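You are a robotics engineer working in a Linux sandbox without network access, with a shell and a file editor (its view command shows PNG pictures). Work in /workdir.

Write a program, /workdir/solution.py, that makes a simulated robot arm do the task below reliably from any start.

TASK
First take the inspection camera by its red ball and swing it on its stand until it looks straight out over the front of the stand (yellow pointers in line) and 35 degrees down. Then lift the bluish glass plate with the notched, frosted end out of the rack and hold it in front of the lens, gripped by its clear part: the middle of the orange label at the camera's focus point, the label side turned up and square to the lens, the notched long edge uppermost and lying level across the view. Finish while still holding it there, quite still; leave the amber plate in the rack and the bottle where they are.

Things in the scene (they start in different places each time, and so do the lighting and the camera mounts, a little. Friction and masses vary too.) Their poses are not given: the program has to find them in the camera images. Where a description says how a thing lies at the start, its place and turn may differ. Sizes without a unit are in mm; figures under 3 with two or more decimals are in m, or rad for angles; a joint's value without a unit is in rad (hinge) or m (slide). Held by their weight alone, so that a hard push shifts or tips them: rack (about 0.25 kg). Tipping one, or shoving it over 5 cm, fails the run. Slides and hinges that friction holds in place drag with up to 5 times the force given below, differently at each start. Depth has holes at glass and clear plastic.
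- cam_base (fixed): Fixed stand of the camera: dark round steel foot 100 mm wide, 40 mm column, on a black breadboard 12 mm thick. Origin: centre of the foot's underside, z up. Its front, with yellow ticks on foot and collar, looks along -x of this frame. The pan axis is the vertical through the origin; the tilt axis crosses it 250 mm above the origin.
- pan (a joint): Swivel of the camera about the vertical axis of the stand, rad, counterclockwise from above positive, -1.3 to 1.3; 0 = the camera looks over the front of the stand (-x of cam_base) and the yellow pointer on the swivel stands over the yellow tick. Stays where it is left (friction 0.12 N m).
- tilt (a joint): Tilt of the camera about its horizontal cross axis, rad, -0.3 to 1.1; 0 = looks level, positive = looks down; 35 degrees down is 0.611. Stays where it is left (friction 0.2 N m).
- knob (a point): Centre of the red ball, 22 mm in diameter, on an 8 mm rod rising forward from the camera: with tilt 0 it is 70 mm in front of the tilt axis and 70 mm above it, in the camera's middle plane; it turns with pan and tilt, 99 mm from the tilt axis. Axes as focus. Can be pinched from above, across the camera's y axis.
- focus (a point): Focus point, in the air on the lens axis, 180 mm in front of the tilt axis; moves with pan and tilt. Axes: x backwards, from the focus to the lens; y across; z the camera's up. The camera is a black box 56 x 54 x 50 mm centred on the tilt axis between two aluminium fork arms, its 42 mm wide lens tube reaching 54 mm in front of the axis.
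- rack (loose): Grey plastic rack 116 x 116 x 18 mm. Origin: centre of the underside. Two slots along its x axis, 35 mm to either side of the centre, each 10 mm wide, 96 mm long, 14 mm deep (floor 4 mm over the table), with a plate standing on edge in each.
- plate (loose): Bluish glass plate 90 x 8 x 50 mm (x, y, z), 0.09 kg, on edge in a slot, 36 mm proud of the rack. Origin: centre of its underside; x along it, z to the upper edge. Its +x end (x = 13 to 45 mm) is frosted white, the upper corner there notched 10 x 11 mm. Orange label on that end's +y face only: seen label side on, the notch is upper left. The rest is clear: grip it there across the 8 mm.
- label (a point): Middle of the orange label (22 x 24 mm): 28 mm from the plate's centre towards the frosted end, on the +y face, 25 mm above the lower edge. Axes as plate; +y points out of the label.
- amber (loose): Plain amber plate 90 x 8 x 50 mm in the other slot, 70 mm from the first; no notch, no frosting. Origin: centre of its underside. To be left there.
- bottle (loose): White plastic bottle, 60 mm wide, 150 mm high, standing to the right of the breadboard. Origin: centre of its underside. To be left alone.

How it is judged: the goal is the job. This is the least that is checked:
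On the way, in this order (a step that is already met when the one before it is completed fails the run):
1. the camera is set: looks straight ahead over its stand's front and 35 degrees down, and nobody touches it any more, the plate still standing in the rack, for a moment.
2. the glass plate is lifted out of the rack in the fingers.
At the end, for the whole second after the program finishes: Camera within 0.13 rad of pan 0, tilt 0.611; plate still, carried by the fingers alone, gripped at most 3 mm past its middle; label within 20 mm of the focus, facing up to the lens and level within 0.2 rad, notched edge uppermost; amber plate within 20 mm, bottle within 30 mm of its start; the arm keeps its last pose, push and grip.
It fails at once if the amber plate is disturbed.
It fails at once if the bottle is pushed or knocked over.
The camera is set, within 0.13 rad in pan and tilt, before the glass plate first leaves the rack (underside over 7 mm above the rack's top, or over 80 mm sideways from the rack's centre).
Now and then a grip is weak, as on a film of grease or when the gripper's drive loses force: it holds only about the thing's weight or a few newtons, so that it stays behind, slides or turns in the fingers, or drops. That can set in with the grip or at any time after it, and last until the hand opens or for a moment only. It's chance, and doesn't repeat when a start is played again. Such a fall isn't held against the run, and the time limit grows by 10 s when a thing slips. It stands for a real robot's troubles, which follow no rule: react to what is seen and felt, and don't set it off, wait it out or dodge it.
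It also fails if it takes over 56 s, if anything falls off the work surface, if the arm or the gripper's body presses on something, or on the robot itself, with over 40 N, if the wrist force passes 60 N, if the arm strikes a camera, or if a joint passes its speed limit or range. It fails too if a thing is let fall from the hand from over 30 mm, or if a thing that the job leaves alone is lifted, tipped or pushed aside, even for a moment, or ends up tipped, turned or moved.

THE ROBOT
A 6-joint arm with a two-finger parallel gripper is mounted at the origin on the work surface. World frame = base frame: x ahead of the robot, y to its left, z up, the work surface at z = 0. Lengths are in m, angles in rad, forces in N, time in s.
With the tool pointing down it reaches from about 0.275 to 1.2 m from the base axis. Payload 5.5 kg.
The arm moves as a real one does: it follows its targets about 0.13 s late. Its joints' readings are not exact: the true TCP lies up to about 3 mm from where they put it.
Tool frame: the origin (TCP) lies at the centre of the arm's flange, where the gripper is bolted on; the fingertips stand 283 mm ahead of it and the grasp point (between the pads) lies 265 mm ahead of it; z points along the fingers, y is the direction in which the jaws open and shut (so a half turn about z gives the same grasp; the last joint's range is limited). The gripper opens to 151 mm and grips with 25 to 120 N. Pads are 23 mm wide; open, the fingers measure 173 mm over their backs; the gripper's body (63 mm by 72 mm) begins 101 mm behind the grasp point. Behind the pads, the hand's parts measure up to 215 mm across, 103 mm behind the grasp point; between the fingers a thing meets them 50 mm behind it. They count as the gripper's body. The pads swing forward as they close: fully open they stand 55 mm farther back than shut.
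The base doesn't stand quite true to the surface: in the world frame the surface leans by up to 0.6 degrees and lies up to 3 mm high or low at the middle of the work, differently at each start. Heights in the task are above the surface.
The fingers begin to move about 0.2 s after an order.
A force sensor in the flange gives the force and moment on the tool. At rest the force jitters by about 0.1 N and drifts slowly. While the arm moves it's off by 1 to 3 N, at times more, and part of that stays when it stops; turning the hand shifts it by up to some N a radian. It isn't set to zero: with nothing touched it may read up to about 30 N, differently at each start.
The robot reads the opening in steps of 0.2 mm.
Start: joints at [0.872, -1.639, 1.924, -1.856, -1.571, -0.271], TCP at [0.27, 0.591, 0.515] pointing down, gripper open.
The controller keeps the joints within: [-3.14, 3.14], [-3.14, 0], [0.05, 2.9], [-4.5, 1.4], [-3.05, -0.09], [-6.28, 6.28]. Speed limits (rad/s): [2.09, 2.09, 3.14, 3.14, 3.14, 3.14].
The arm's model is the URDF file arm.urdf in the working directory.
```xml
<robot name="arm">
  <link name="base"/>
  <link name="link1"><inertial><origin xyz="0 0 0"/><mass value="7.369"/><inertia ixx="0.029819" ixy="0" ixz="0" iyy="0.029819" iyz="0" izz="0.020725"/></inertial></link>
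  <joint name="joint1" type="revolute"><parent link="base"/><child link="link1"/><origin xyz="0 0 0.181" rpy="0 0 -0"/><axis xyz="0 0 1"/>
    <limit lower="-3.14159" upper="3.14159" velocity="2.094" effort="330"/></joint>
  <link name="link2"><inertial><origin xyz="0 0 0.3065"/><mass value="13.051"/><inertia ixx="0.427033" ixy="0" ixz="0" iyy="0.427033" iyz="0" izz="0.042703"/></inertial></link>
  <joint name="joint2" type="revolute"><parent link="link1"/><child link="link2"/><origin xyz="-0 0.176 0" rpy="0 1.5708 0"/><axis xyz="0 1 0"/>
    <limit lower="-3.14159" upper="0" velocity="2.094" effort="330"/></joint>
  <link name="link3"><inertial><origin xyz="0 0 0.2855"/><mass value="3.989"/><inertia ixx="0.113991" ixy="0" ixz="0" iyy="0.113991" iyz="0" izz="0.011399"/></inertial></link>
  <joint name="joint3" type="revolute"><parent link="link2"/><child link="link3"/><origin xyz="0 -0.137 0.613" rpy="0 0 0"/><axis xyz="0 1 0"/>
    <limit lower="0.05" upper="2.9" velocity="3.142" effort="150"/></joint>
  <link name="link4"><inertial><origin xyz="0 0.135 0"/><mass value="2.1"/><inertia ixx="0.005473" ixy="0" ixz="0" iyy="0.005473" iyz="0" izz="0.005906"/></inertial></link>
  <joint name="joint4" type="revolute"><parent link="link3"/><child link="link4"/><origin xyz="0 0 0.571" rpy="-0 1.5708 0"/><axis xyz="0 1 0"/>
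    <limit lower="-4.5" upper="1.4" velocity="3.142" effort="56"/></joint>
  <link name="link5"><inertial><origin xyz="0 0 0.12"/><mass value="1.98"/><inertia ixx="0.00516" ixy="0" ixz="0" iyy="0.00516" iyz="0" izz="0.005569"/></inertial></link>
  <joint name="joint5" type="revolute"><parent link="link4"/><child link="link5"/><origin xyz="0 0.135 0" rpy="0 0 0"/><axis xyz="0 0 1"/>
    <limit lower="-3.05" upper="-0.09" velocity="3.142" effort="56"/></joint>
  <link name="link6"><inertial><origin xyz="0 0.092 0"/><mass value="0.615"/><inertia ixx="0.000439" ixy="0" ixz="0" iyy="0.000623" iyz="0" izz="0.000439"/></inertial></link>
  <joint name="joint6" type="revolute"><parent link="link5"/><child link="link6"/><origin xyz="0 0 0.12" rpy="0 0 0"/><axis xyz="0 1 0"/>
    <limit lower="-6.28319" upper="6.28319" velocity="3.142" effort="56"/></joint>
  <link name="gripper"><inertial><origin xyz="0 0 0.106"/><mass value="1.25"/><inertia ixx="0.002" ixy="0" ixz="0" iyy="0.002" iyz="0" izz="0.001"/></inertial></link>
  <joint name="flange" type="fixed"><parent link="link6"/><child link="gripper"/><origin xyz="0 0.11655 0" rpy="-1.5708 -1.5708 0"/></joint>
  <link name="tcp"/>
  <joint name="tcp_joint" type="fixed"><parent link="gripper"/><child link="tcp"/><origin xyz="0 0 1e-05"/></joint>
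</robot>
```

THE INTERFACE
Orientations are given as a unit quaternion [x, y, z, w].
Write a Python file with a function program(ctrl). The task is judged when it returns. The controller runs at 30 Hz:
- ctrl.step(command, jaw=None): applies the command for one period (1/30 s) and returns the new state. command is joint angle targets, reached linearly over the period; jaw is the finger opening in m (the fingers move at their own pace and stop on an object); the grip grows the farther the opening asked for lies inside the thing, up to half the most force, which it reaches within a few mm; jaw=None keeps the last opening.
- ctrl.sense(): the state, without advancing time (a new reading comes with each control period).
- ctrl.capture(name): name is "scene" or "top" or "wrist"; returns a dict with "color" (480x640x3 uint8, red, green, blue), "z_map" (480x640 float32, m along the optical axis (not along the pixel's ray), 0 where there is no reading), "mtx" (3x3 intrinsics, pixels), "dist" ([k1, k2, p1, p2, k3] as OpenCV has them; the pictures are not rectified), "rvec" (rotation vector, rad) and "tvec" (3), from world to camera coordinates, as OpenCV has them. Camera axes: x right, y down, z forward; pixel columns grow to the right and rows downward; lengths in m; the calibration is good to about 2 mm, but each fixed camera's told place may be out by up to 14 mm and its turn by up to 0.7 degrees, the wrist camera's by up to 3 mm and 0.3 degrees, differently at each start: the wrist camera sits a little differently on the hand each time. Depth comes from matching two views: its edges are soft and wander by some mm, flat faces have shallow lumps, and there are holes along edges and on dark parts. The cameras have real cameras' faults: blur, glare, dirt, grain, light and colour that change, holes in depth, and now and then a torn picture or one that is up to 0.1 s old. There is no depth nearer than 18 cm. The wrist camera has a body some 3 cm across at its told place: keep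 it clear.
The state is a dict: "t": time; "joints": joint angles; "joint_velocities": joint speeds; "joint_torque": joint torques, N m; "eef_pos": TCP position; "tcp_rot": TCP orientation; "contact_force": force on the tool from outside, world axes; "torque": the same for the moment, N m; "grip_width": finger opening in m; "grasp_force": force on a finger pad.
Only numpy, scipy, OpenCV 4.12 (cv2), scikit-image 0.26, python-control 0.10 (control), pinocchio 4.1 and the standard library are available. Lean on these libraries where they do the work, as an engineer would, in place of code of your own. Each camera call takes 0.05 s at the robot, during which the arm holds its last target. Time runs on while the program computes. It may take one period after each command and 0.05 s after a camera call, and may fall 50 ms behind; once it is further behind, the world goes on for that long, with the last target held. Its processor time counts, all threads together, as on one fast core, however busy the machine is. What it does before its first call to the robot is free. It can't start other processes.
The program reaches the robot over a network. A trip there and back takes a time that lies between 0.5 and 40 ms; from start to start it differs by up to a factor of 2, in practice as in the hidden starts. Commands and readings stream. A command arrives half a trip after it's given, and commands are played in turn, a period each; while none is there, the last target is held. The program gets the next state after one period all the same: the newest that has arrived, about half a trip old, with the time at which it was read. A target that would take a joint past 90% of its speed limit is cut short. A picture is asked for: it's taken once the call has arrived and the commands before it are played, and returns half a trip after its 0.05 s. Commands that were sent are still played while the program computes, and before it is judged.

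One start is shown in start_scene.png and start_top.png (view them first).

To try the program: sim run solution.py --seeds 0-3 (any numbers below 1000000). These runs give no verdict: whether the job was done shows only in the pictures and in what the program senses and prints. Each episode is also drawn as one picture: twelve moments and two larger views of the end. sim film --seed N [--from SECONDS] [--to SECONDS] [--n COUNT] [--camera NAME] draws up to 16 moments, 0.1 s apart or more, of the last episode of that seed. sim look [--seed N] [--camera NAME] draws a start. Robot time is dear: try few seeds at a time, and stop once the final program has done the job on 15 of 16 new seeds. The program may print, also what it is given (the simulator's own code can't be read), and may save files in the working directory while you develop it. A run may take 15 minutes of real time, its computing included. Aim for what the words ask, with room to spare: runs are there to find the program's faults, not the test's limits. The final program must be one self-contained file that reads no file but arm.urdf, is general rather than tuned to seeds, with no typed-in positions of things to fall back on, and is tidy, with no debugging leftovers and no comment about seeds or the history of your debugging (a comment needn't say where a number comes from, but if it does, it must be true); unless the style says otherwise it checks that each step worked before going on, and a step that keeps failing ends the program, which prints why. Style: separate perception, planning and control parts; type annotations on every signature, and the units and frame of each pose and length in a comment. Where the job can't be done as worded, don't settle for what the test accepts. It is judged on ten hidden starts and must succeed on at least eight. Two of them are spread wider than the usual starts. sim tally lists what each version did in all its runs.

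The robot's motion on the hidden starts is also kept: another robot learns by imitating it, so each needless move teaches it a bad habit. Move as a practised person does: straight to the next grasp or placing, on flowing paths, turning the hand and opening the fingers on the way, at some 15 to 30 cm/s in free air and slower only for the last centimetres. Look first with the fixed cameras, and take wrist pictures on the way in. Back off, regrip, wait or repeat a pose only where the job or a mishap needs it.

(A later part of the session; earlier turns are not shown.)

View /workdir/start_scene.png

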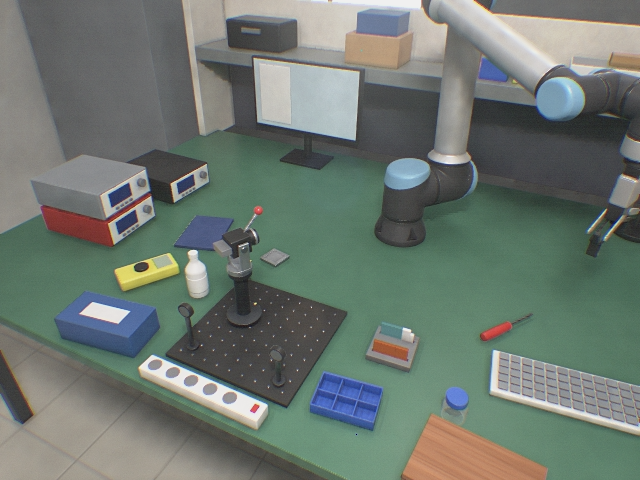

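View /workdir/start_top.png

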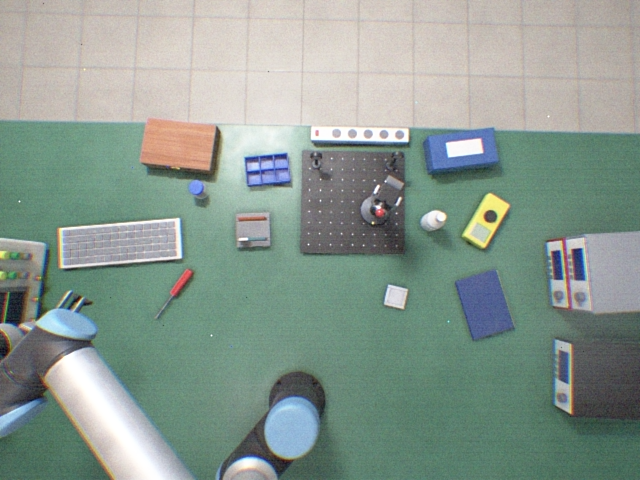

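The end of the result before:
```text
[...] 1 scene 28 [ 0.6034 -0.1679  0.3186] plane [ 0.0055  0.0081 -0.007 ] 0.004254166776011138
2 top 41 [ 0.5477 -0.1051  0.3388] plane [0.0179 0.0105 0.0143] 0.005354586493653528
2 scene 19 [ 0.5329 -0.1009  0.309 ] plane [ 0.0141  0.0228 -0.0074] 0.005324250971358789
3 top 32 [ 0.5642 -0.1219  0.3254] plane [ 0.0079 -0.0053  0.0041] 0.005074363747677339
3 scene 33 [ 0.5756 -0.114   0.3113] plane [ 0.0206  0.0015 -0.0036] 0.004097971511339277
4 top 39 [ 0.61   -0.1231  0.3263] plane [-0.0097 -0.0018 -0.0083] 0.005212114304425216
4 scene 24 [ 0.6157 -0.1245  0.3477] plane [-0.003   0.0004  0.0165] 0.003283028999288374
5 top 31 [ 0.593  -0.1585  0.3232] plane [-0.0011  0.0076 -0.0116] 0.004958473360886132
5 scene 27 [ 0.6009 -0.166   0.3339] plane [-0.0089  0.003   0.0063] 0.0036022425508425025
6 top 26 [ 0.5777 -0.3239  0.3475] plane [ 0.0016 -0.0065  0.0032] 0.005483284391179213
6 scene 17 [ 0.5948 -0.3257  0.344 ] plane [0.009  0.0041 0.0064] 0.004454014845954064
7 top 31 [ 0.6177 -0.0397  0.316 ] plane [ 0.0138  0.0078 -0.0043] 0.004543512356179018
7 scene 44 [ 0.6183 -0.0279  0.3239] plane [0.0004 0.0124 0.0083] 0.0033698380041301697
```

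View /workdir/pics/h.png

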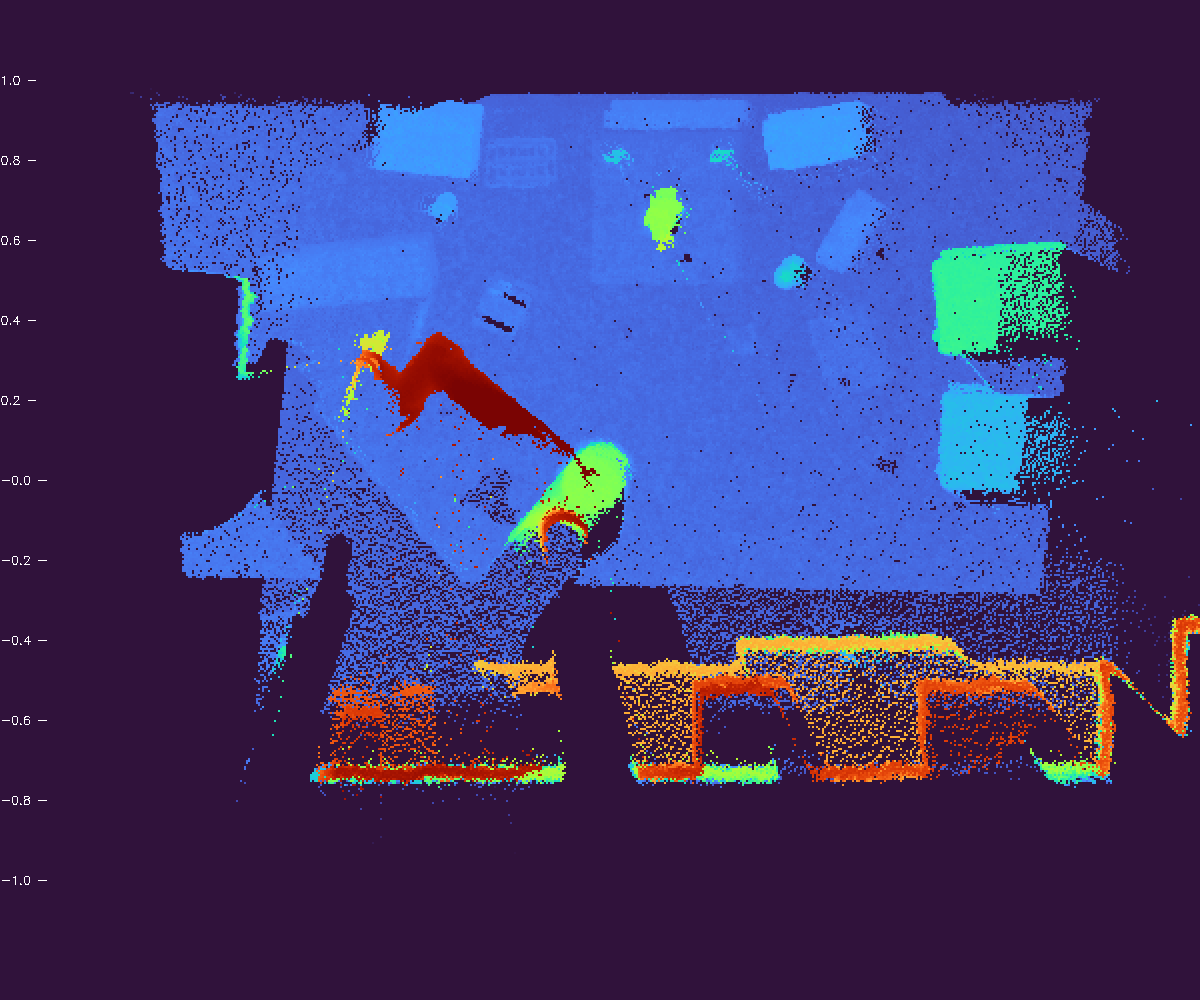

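```bash
cd /workdir; cat > kin.py <<'E'
import numpy as np, pinocchio as pin
from scipy.spatial.transform import Rotation as R
m=pin.buildModelFromUrdf('arm.urdf');dat=m.createData();fid=m.getFrameId('tcp')
def fk(q):
    pin.framesForwardKinematics(m,dat,q);return dat.oMf[fid].homogeneous.copy()
def ik(T,ref):
    z=T[:3,2];w=T[:3,3]-.11656*z
    q1=np.arctan2(w[1],w[0])-np.arcsin(.174/np.hypot(*w[:2]))
    a=np.array([-np.sin(q1),np.cos(q1),0]);r=np.array([np.cos(q1),np.sin(q1),0])
    q5=-np.arccos(a@z)
    n=np.cross(a,z)/np.sin(q5)
    q234=np.arctan2(n@r,n[2])-np.pi
    p=w-.12*n;u,v=p@r,p[2]-.181
    q3=np.arccos((u*u+v*v-.613**2-.571**2)/(2*.613*.571))
    q2=-np.arctan2(v,u)-np.arctan2(.571*np.sin(q3),.613+.571*np.cos(q3))
    q4=q234-q2-q3;q4=(q4+1.55+np.pi)%(2*np.pi)-np.pi-1.55
    q6=np.arctan2(-n@T[:3,1],n@T[:3,0]);q6=ref+(q6-ref+np.pi)%(2*np.pi)-np.pi
    return np.array([q1,q2,q3,q4,q5,q6])
if __name__=='__main__':
    np.set_printoptions(precision=2,suppress=True,linewidth=170)
    for q in([0.872, -1.639, 1.924, -1.856, -1.571, -0.271],[.1,-2,2.3,-1,-.9,2.]): print(ik(fk(np.array(q)),0))
    for sx,sy,yaw in[(.58,-.05,0),(.6,-.1,-.3),(.6,-.1,.3),(.66,-.15,0),(.6,-.28,0),(.6,-.28,-.3),(.6,-.28,.3)]:
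      for al in(0,20,35):
        a=np.radians(al);Rz=R.from_rotvec([0,0,yaw]).as_matrix()
        y=Rz@[.819,0,.574];z=Rz@[-.574,0,.819];x=np.cross(y,z)
        g=np.array([sx,sy,.262])-.184*y-.043*x+.012*z
        tz=-z*np.cos(a)+x*np.sin(a);tx=x*np.cos(a)+z*np.sin(a)
        T=np.eye(4);T[:3,:3]=np.c_[tx,np.cross(tz,tx),tz];T[:3,3]=g-.265*tz
        q=ik(T,0);fk(q)
        S=dat.oMi[2].translation;E=dat.oMi[2].act(np.array([0,0,.613]))
        ua=S+np.linspace(0,1,30)[:,None]*(E-S)
        print(sx,sy,yaw,al,q,'elbow',E,'w1',dat.oMi[4].translation,'d(w2,ua) %.3f'%np.linalg.norm(ua-dat.oMi[5].translation,axis=1).min())
E
python3 kin.py
cat > grab2.py <<'E'
import numpy as np, pickle, cv2
exec(open('kin.py').read().split("if __name__")[0])
def cloud(c):
    u,v=np.meshgrid(np.arange(640.),np.arange(480.))
    n=cv2.undistortPoints(np.stack([u,v],-1).reshape(-1,1,2),c['mtx'],c['dist']).reshape(480,640,2)
    P=np.dstack([n,np.ones((480,640))])*c['z_map'][...,None]
    Rm=cv2.Rodrigues(c['rvec'])[0]
    return (P-c['tvec'])@Rm, np.dstack([n,np.ones((480,640))])@Rm, -Rm.T@c['tvec']
def program(ctrl):
    c=ctrl.capture('top');out=[('top',c,ctrl.sense()),('scene',ctrl.capture('scene'),ctrl.sense())]
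    P,D,C=cloud(c);im=cv2.GaussianBlur(c['color'].astype(np.float32),(0,0),.8)
    red=(im[...,0]>1.3*im[...,1])&(im[...,0]>1.3*im[...,2])
    k=np.median(P[red&(P[...,2]>.25)&(P[...,2]<.4)&(c['z_map']>0)&(P[...,0]>.3)&(abs(P[...,1]+.15)<.3)],0)
    b=np.median(P[(P[...,2]>.22)&(np.linalg.norm(P-k,axis=2)<.2)],0)
    G=C+D*((.04-C[2])/D[...,2:]);am=np.median(G[red&(c['z_map']==0)&(abs(G[...,1]-.2)<.2)&(abs(G[...,0]-.5)<.2)],0)
    print(k,b,am)
    q=ctrl.sense()['joints']
    def go(p,yaw,t,jaw):
        nonlocal q
        T=np.eye(4);x=np.array([np.cos(yaw),np.sin(yaw),0]);z=np.array([0,0,-1.]);T[:3,:3]=np.c_[x,np.cross(z,x),z];T[:3,3]=p-.265*z
        q1=ik(T,-3.3)
        for s in np.linspace(0,1,int(t*30)): ctrl.step(q+(q1-q)*(3*s*s-2*s**3),jaw)
        q=q1
        for _ in range(10): ctrl.step(q)
        out.append(('wrist',ctrl.capture('wrist'),ctrl.sense()))
    yaw=np.arctan2(*(k-b)[1::-1])
    go(np.array([.45,.3,.45]),2.2,2,.05)
    go(k+[0,0,.13],yaw,2,.05);go(k+[0,0,.05],yaw,1,.05)
    go(np.r_[am[:2],.4],np.pi,1.5,.04);go(np.r_[am[:2],.2],np.pi,1,.04);go(np.r_[am[:2],.11],np.pi,1,.008)
    pickle.dump(out,open('data/w_%08d.pkl'%(abs(c['tvec']).sum()*1e7),'wb'))
E
sim run grab2.py --seeds 3-6; ls data pics
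```

```text
[ 0.87 -1.64  1.92 -1.86 -1.57 -0.27]
[ 0.1 -2.   2.3 -1.  -0.9  2. ]
0.58 -0.05 0 0 [-1.06 -2.8   2.71 -1.81 -1.05  0.6 ] elbow [-0.13  0.59  0.39] w1 [0.03 0.03 0.44] d(w2,ua) 0.241
0.58 -0.05 0 20 [-0.25 -2.38  2.77 -2.63 -1.77  1.36] elbow [-0.38  0.28  0.61] w1 [0.09 0.02 0.39] d(w2,ua) 0.206
0.58 -0.05 0 35 [ 0.15 -2.02  2.73 -2.79 -2.26  1.73] elbow [-0.29  0.13  0.73] w1 [0.16 0.06 0.36] d(w2,ua) 0.230
0.6 -0.1 -0.3 0 [-0.53 -2.39  2.73 -2.51 -1.44  1.38] elbow [-0.29  0.38  0.6 ] w1 [ 0.1  -0.01  0.41] d(w2,ua) 0.231
0.6 -0.1 -0.3 20 [-0.   -2.02  2.64 -2.68 -2.08  1.85] elbow [-0.27  0.18  0.73] w1 [0.2  0.04 0.4 ] d(w2,ua) 0.275
0.6 -0.1 -0.3 35 [ 0.2  -1.81  2.54 -2.5  -2.39  2.18] elbow [-0.18  0.14  0.78] w1 [0.27 0.09 0.4 ] d(w2,ua) 0.325
0.6 -0.1 0.3 0 [-1.3  -2.41  2.6  -1.74 -0.96 -0.04] elbow [0.05 0.49 0.59] w1 [ 0.07 -0.09  0.48] d(w2,ua) 0.293
0.6 -0.1 0.3 20 [-1.21 -2.76  2.76 -2.03 -1.03  0.3 ] elbow [-0.04  0.59  0.41] w1 [0.04 0.01 0.41] d(w2,ua) 0.211
0.6 -0.1 0.3 35 [-0.75 -2.54  2.89 -2.74 -1.45  0.77] elbow [-0.25  0.47  0.53] w1 [0.05 0.01 0.33] d(w2,ua) 0.144
0.66 -0.15 0 0 [-0.97 -2.26  2.66 -2.34 -1.08  0.69] elbow [-0.07  0.42  0.65] w1 [ 0.11 -0.09  0.43] d(w2,ua) 0.267
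0.66 -0.15 0 20 [-0.55 -2.13  2.72 -2.85 -1.58  1.13] elbow [-0.19  0.32  0.7 ] w1 [ 0.15 -0.04  0.38] d(w2,ua) 0.234
0.66 -0.15 0 35 [-0.2  -1.87  2.7  -3.11 -2.06  1.39] elbow [-0.14  0.21  0.77] w1 [ 0.21 -0.    0.34] d(w2,ua) 0.242
0.6 -0.28 0 0 [-1.38 -2.24  2.59 -2.06 -0.97  0.23] elbow [0.1  0.4  0.66] w1 [ 0.07 -0.15  0.46] d(w2,ua) 0.297
0.6 -0.28 0 20 [-1.16 -2.35  2.76 -2.58 -1.21  0.64] elbow [-0.01  0.47  0.62] w1 [ 0.07 -0.07  0.39] d(w2,ua) 0.215
0.6 -0.28 0 35 [-0.79 -2.11  2.82 -3.12 -1.64  0.95] elbow [-0.1   0.35  0.71] w1 [ 0.11 -0.06  0.33] d(w2,ua) 0.179
0.6 -0.28 -0.3 0 [-1.13 -2.32  2.68 -2.37 -1.13  0.84] elbow [-0.02  0.45  0.63] w1 [ 0.08 -0.09  0.43] d(w2,ua) 0.253
0.6 -0.28 -0.3 20 [-0.63 -2.11  2.71 -2.85 -1.72  1.3 ] elbow [-0.15  0.33  0.71] w1 [ 0.15 -0.06  0.38] d(w2,ua) 0.239
0.6 -0.28 -0.3 35 [-0.31 -1.85  2.67 -3.   -2.18  1.56] elbow [-0.11  0.22  0.77] w1 [ 0.22 -0.03  0.35] d(w2,ua) 0.259
0.6 -0.28 0.3 0 [-1.42 -2.    2.45 -1.91 -0.97 -0.19] elbow [0.14 0.28 0.74] w1 [ 0.08 -0.25  0.49] d(w2,ua) 0.366
0.6 -0.28 0.3 20 [-1.45 -2.27  2.68 -2.28 -0.94  0.03] elbow [0.13 0.41 0.65] w1 [ 0.05 -0.12  0.42] d(w2,ua) 0.256
0.6 -0.28 0.3 35 [-1.39 -2.38  2.84 -2.69 -1.01  0.28] elbow [0.09 0.47 0.61] w1 [ 0.05 -0.06  0.35] d(w2,ua) 0.169
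seed 3: ran (12.52 s, 0.07 s of it while the program computed)
  peaks (forces smoothed over 0.04 s; joint_speed as a share of its limit): {'wrist_N': 1.81, 'joint_speed': 0.47}
  printed:
    [ 0.56378775 -0.12201521  0.32458675] [ 0.64294298 -0.102304    0.28766071] [0.54144754 0.18704177 0.04      ]
seed 4: ran (12.63 s, 0.08 s of it while the program computed)
  peaks (forces smoothed over 0.04 s; joint_speed as a share of its limit): {'wrist_N': 1.78, 'joint_speed': 0.4}
  printed:
    [ 0.6103903  -0.12379318  0.32770849] [ 0.64699595 -0.1705514   0.27346652] [0.54794086 0.25765135 0.04      ]
seed 5: ran (12.62 s, 0.07 s of it while the program computed)
  peaks (forces smoothed over 0.04 s; joint_speed as a share of its limit): {'wrist_N': 1.78, 'joint_speed': 0.4}
  printed:
    [ 0.59248953 -0.15811967  0.32036288] [ 0.6203777  -0.21825635  0.2693157 ] [0.58041262 0.10216883 0.04      ]
seed 6: ran (12.57 s, 0.08 s of it while the program computed)
  peaks (forces smoothed over 0.04 s; joint_speed as a share of its limit): {'wrist_N': 2.54, 'joint_speed': 0.67}
  printed:
    [ 0.57804845 -0.32373798  0.34596658] [ 0.61801305 -0.28145539  0.28685282] [0.57824543 0.25077661 0.04      ]
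seed 3 drawn, picture: /workdir/pics/film_12_3.png
seed 4 drawn, picture: /workdir/pics/film_12_4.png
seed 5 drawn, picture: /workdir/pics/film_12_5.png
seed 6 drawn, picture: /workdir/pics/film_12_6.png
4 run
data:
s0.pkl
s1.pkl
s2.pkl
s3.pkl
s4.pkl
s5.pkl
s6.pkl
s7.pkl
w_19135249.pkl
w_19238184.pkl
w_19297576.pkl
w_19665771.pkl

pics:
film_12_3.png
film_12_4.png
film_12_5.png
film_12_6.png
h.png
scene0.png
scene1.png
top0.png
top1.png
w.png
```

```bash
cd /workdir; i=3; for f in 19297576 19238184 19135249 19665771; do mv data/w_$f.pkl data/w$i.pkl; i=$((i+1)); done
python3 -c "
import pickle,cv2,numpy as np
D=[pickle.load(open(f'data/w{i}.pkl','rb')) for i in range(3,7)]
for n,ks in(('a',(3,4)),('b',(6,7))):
  cv2.imwrite(f'pics/{n}.png',np.vstack([np.hstack([d[k][1]['color'][...,::-1] for k in ks]) for d in D]))
print([(d[k][2]['grip_width'],d[k][2]['grasp_force']) for d in D[:1] for k in range(8)])
"
```

View /workdir/pics/a.png

View /workdir/pics/b.png

```text
[(0.150752, 0.0), (0.150752, 0.0), (0.049951999999999996, 0.0), (0.049951999999999996, 0.0), (0.049951999999999996, 0.0), (0.040096, 0.0), (0.040096, 0.0), (0.008064, 0.0)]
```

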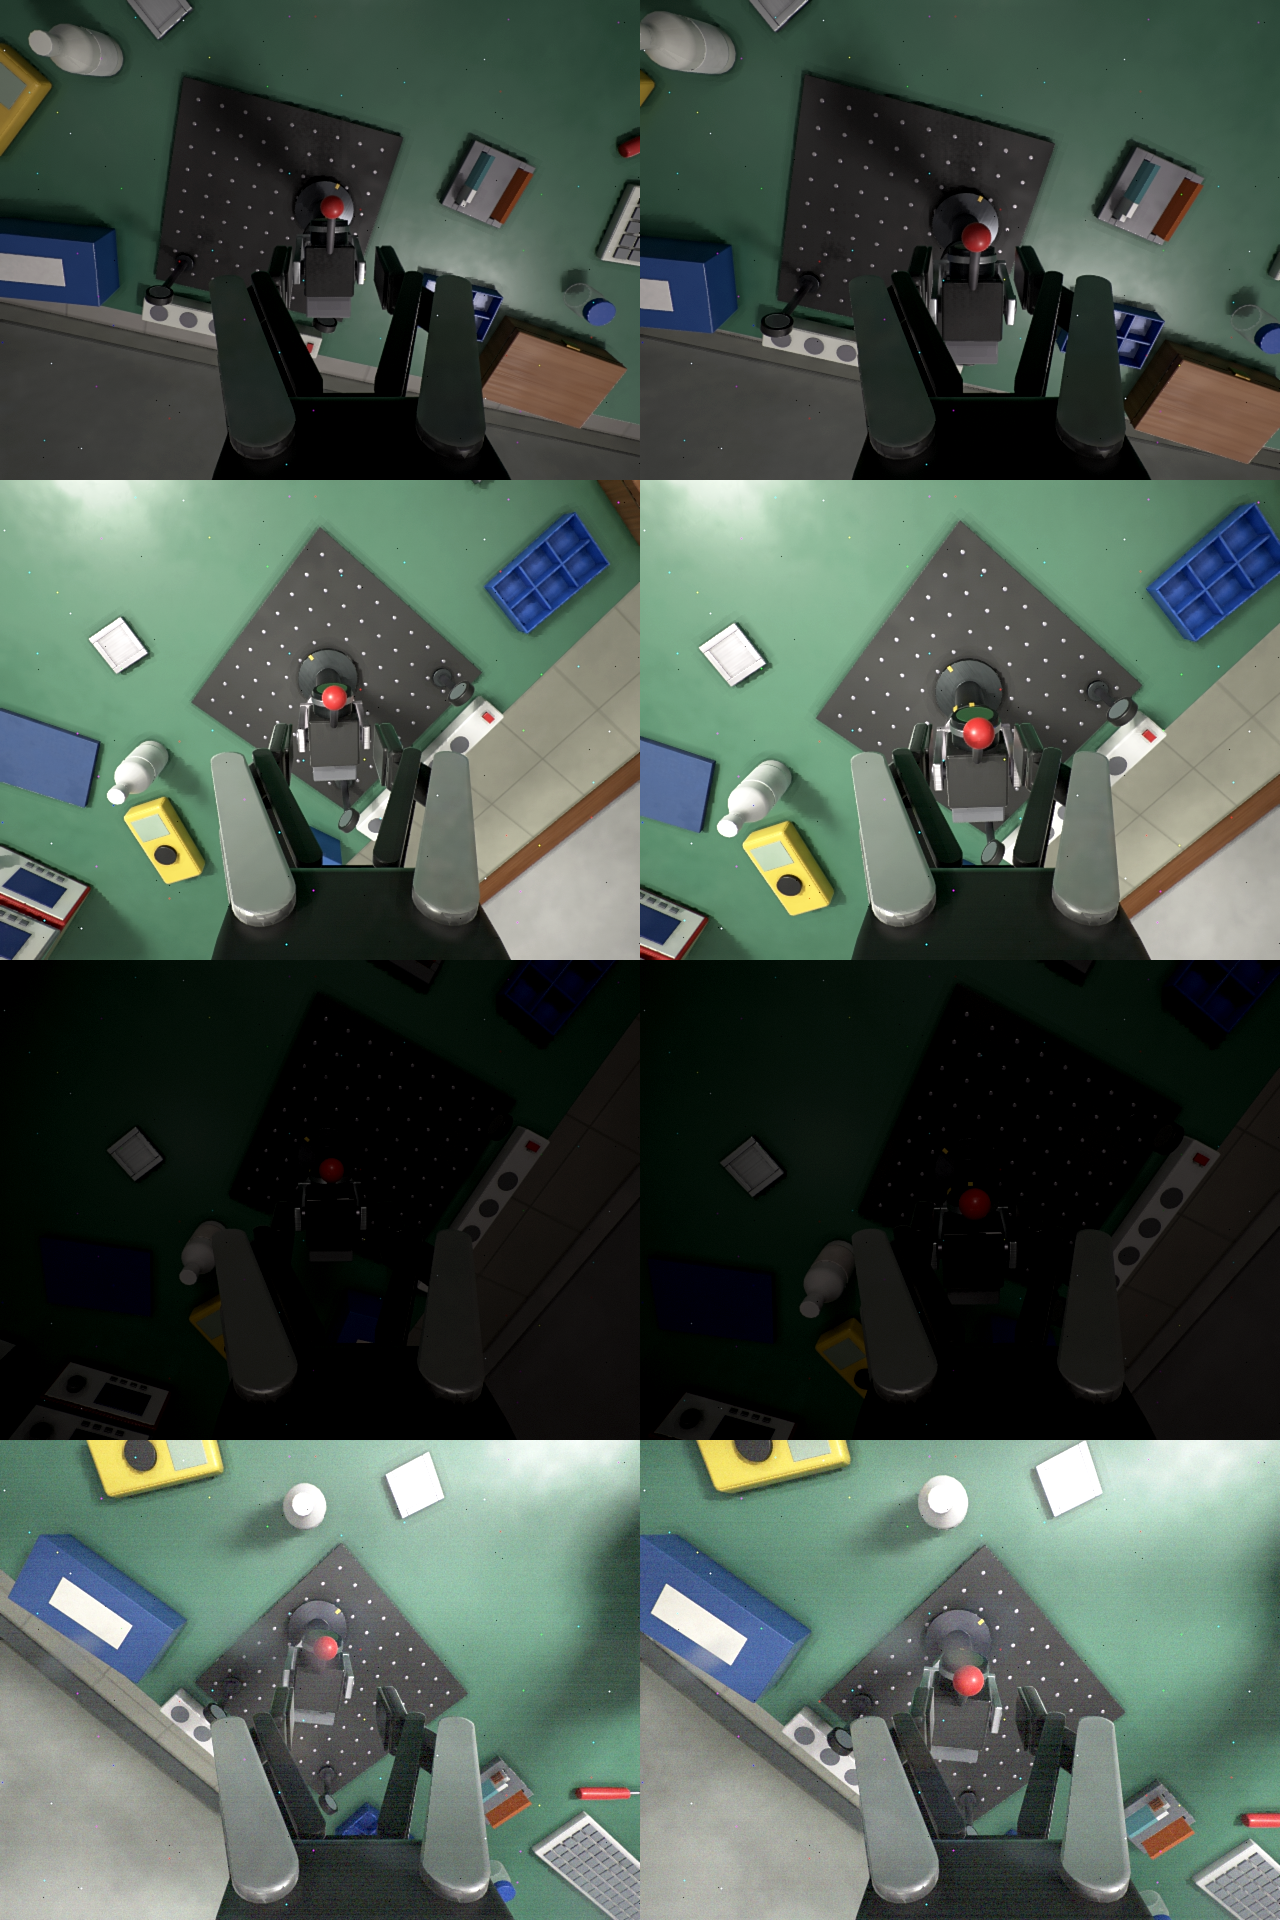

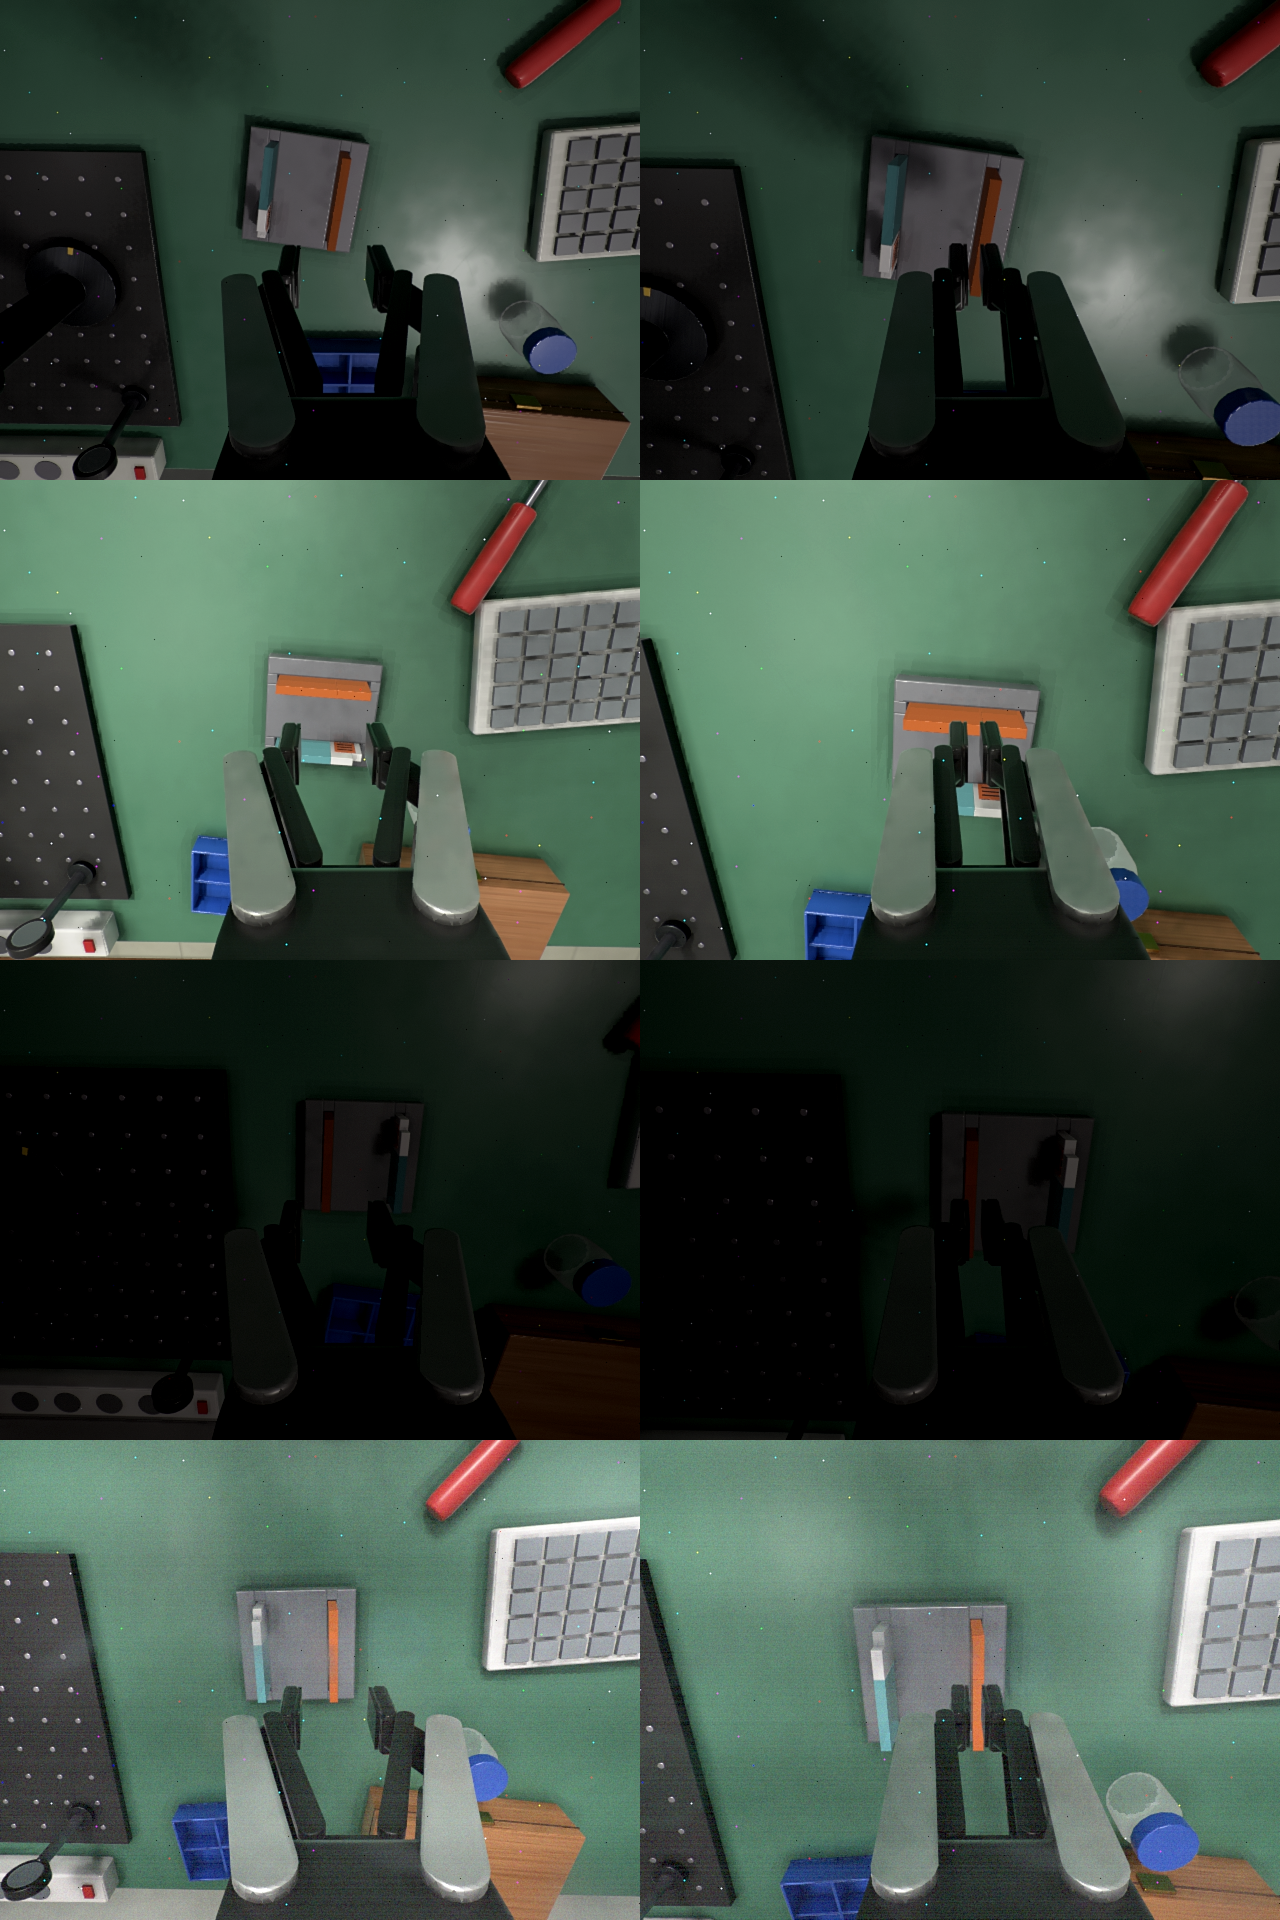

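```bash
cd /workdir; cat > u.py <<'E'
import pickle,cv2,numpy as np
np.set_printoptions(precision=4,suppress=True,linewidth=170)
def cloud(c):
    u,v=np.meshgrid(np.arange(640.),np.arange(480.))
    n=cv2.undistortPoints(np.stack([u,v],-1).reshape(-1,1,2),c['mtx'],c['dist']).reshape(480,640,2)
    P=np.dstack([n,np.ones((480,640))])*c['z_map'][...,None]
    Rm=cv2.Rodrigues(c['rvec'])[0]
    return (P-c['tvec'])@Rm
def bright(im):
    im=im.astype(np.float32);return (np.clip(im/np.percentile(im,99.5),0,1)**.7*255).astype(np.uint8)[...,::-1].copy()
E
python3 -c "
from u import *
D=[pickle.load(open(f'data/w{i}.pkl','rb')) for i in range(3,7)]
rows=[]
for d in D:
  r=[]
  for k in (3,4):
    c=d[k][1];P=cloud(c);sl=np.s_[150:350,270:400]
    h=cv2.applyColorMap((np.clip(P[...,2]/.35,0,1)**.5*255).astype(np.uint8),cv2.COLORMAP_TURBO);h[c['z_map']==0]=0
    r+=[bright(c['color'][sl]),h[sl]]
  rows.append(np.hstack(r))
cv2.imwrite('pics/a.png',cv2.resize(np.vstack(rows),None,fx=2.5,fy=2.5,interpolation=0))
print(D[2][4][1]['color'][186:196,300:310].transpose(2,0,1))
import matplotlib
"
python3 -c "
from u import *
for i in range(8):
  d=pickle.load(open(f'data/s{i}.pkl','rb'));print([[int(c['color'].mean()) for c in d[n]] for n in('top','scene','wrist')])
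"
```

View /workdir/pics/a.png

```text
[[[ 0  0  0  0  0  0  0  0  0  0]
  [ 0  0  0  0  4  0  0  0  0  0]
  [ 0  0  0 18 45 19  0  0  0  0]
  [ 0  0 14 49 54 48 20  0  0  0]
  [ 0  0 35 54 54 54 49 23  2  0]
  [ 0  0 17 39 51 52 54 49 12  0]
  [ 0  0  0  9 35 51 50 27  1  0]
  [ 0  1  0  0  8 34 34  4  0  0]
  [ 0  1  0  0  0  3  4  0  0  0]
  [ 3  2  1  0  0  1  1  0  1  0]]

 [[ 0  0  0  0  0  0  0  0  0  0]
  [ 0  0  0  0  1  0  0  0  0  0]
  [ 0  0  0 11 36 13  0  0  0  0]
  [ 0  0  6 37 40 36 14  0  0  0]
  [ 0  0 26 40 39 40 38 15  0  0]
  [ 0  0 11 28 38 39 40 38  6  0]
  [ 0  0  0  4 26 39 38 18  0  0]
  [ 0  1  0  0  3 25 26  0  0  0]
  [ 0  0  0  0  0  1  1  0  0  0]
  [ 2  1  0  0  0  0  0  0  1  0]]

 [[ 0  0  0  0  0  0  0  0  0  0]
  [ 0  0  0  0  0  0  0  0  0  0]
  [ 0  0  0  0 13  0  0  0  0  0]
  [ 0  0  0  8  8  9  0  0  0  0]
  [ 0  0  5  9  5  6  9  0  0  0]
  [ 0  0  0  6  7  5  7 15  0  0]
  [ 0  0  0  0  5  9  9  1  0  0]
  [ 0  2  0  0  0  8  7  0  0  0]
  [ 0  1  0  0  0  0  0  0  0  0]
  [ 3  2  1  0  1  2  1  0  2  0]]]
[[147, 147, 147], [118, 118, 118], [136, 136, 136]]
[[163, 163, 163], [107, 107, 106], [6, 6, 6]]
[[125, 126, 126], [111, 106, 111], [103, 103, 103]]
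[[133, 133, 133], [110, 109, 110], [48, 48, 48]]
[[128, 128, 129], [116, 111, 112], [99, 99, 99]]
[[165, 165, 165], [97, 104, 104], [7, 7, 7]]
[[133, 132, 132], [94, 101, 101], [99, 99, 99]]
[[137, 137, 137], [102, 99, 104], [59, 59, 59]]
```

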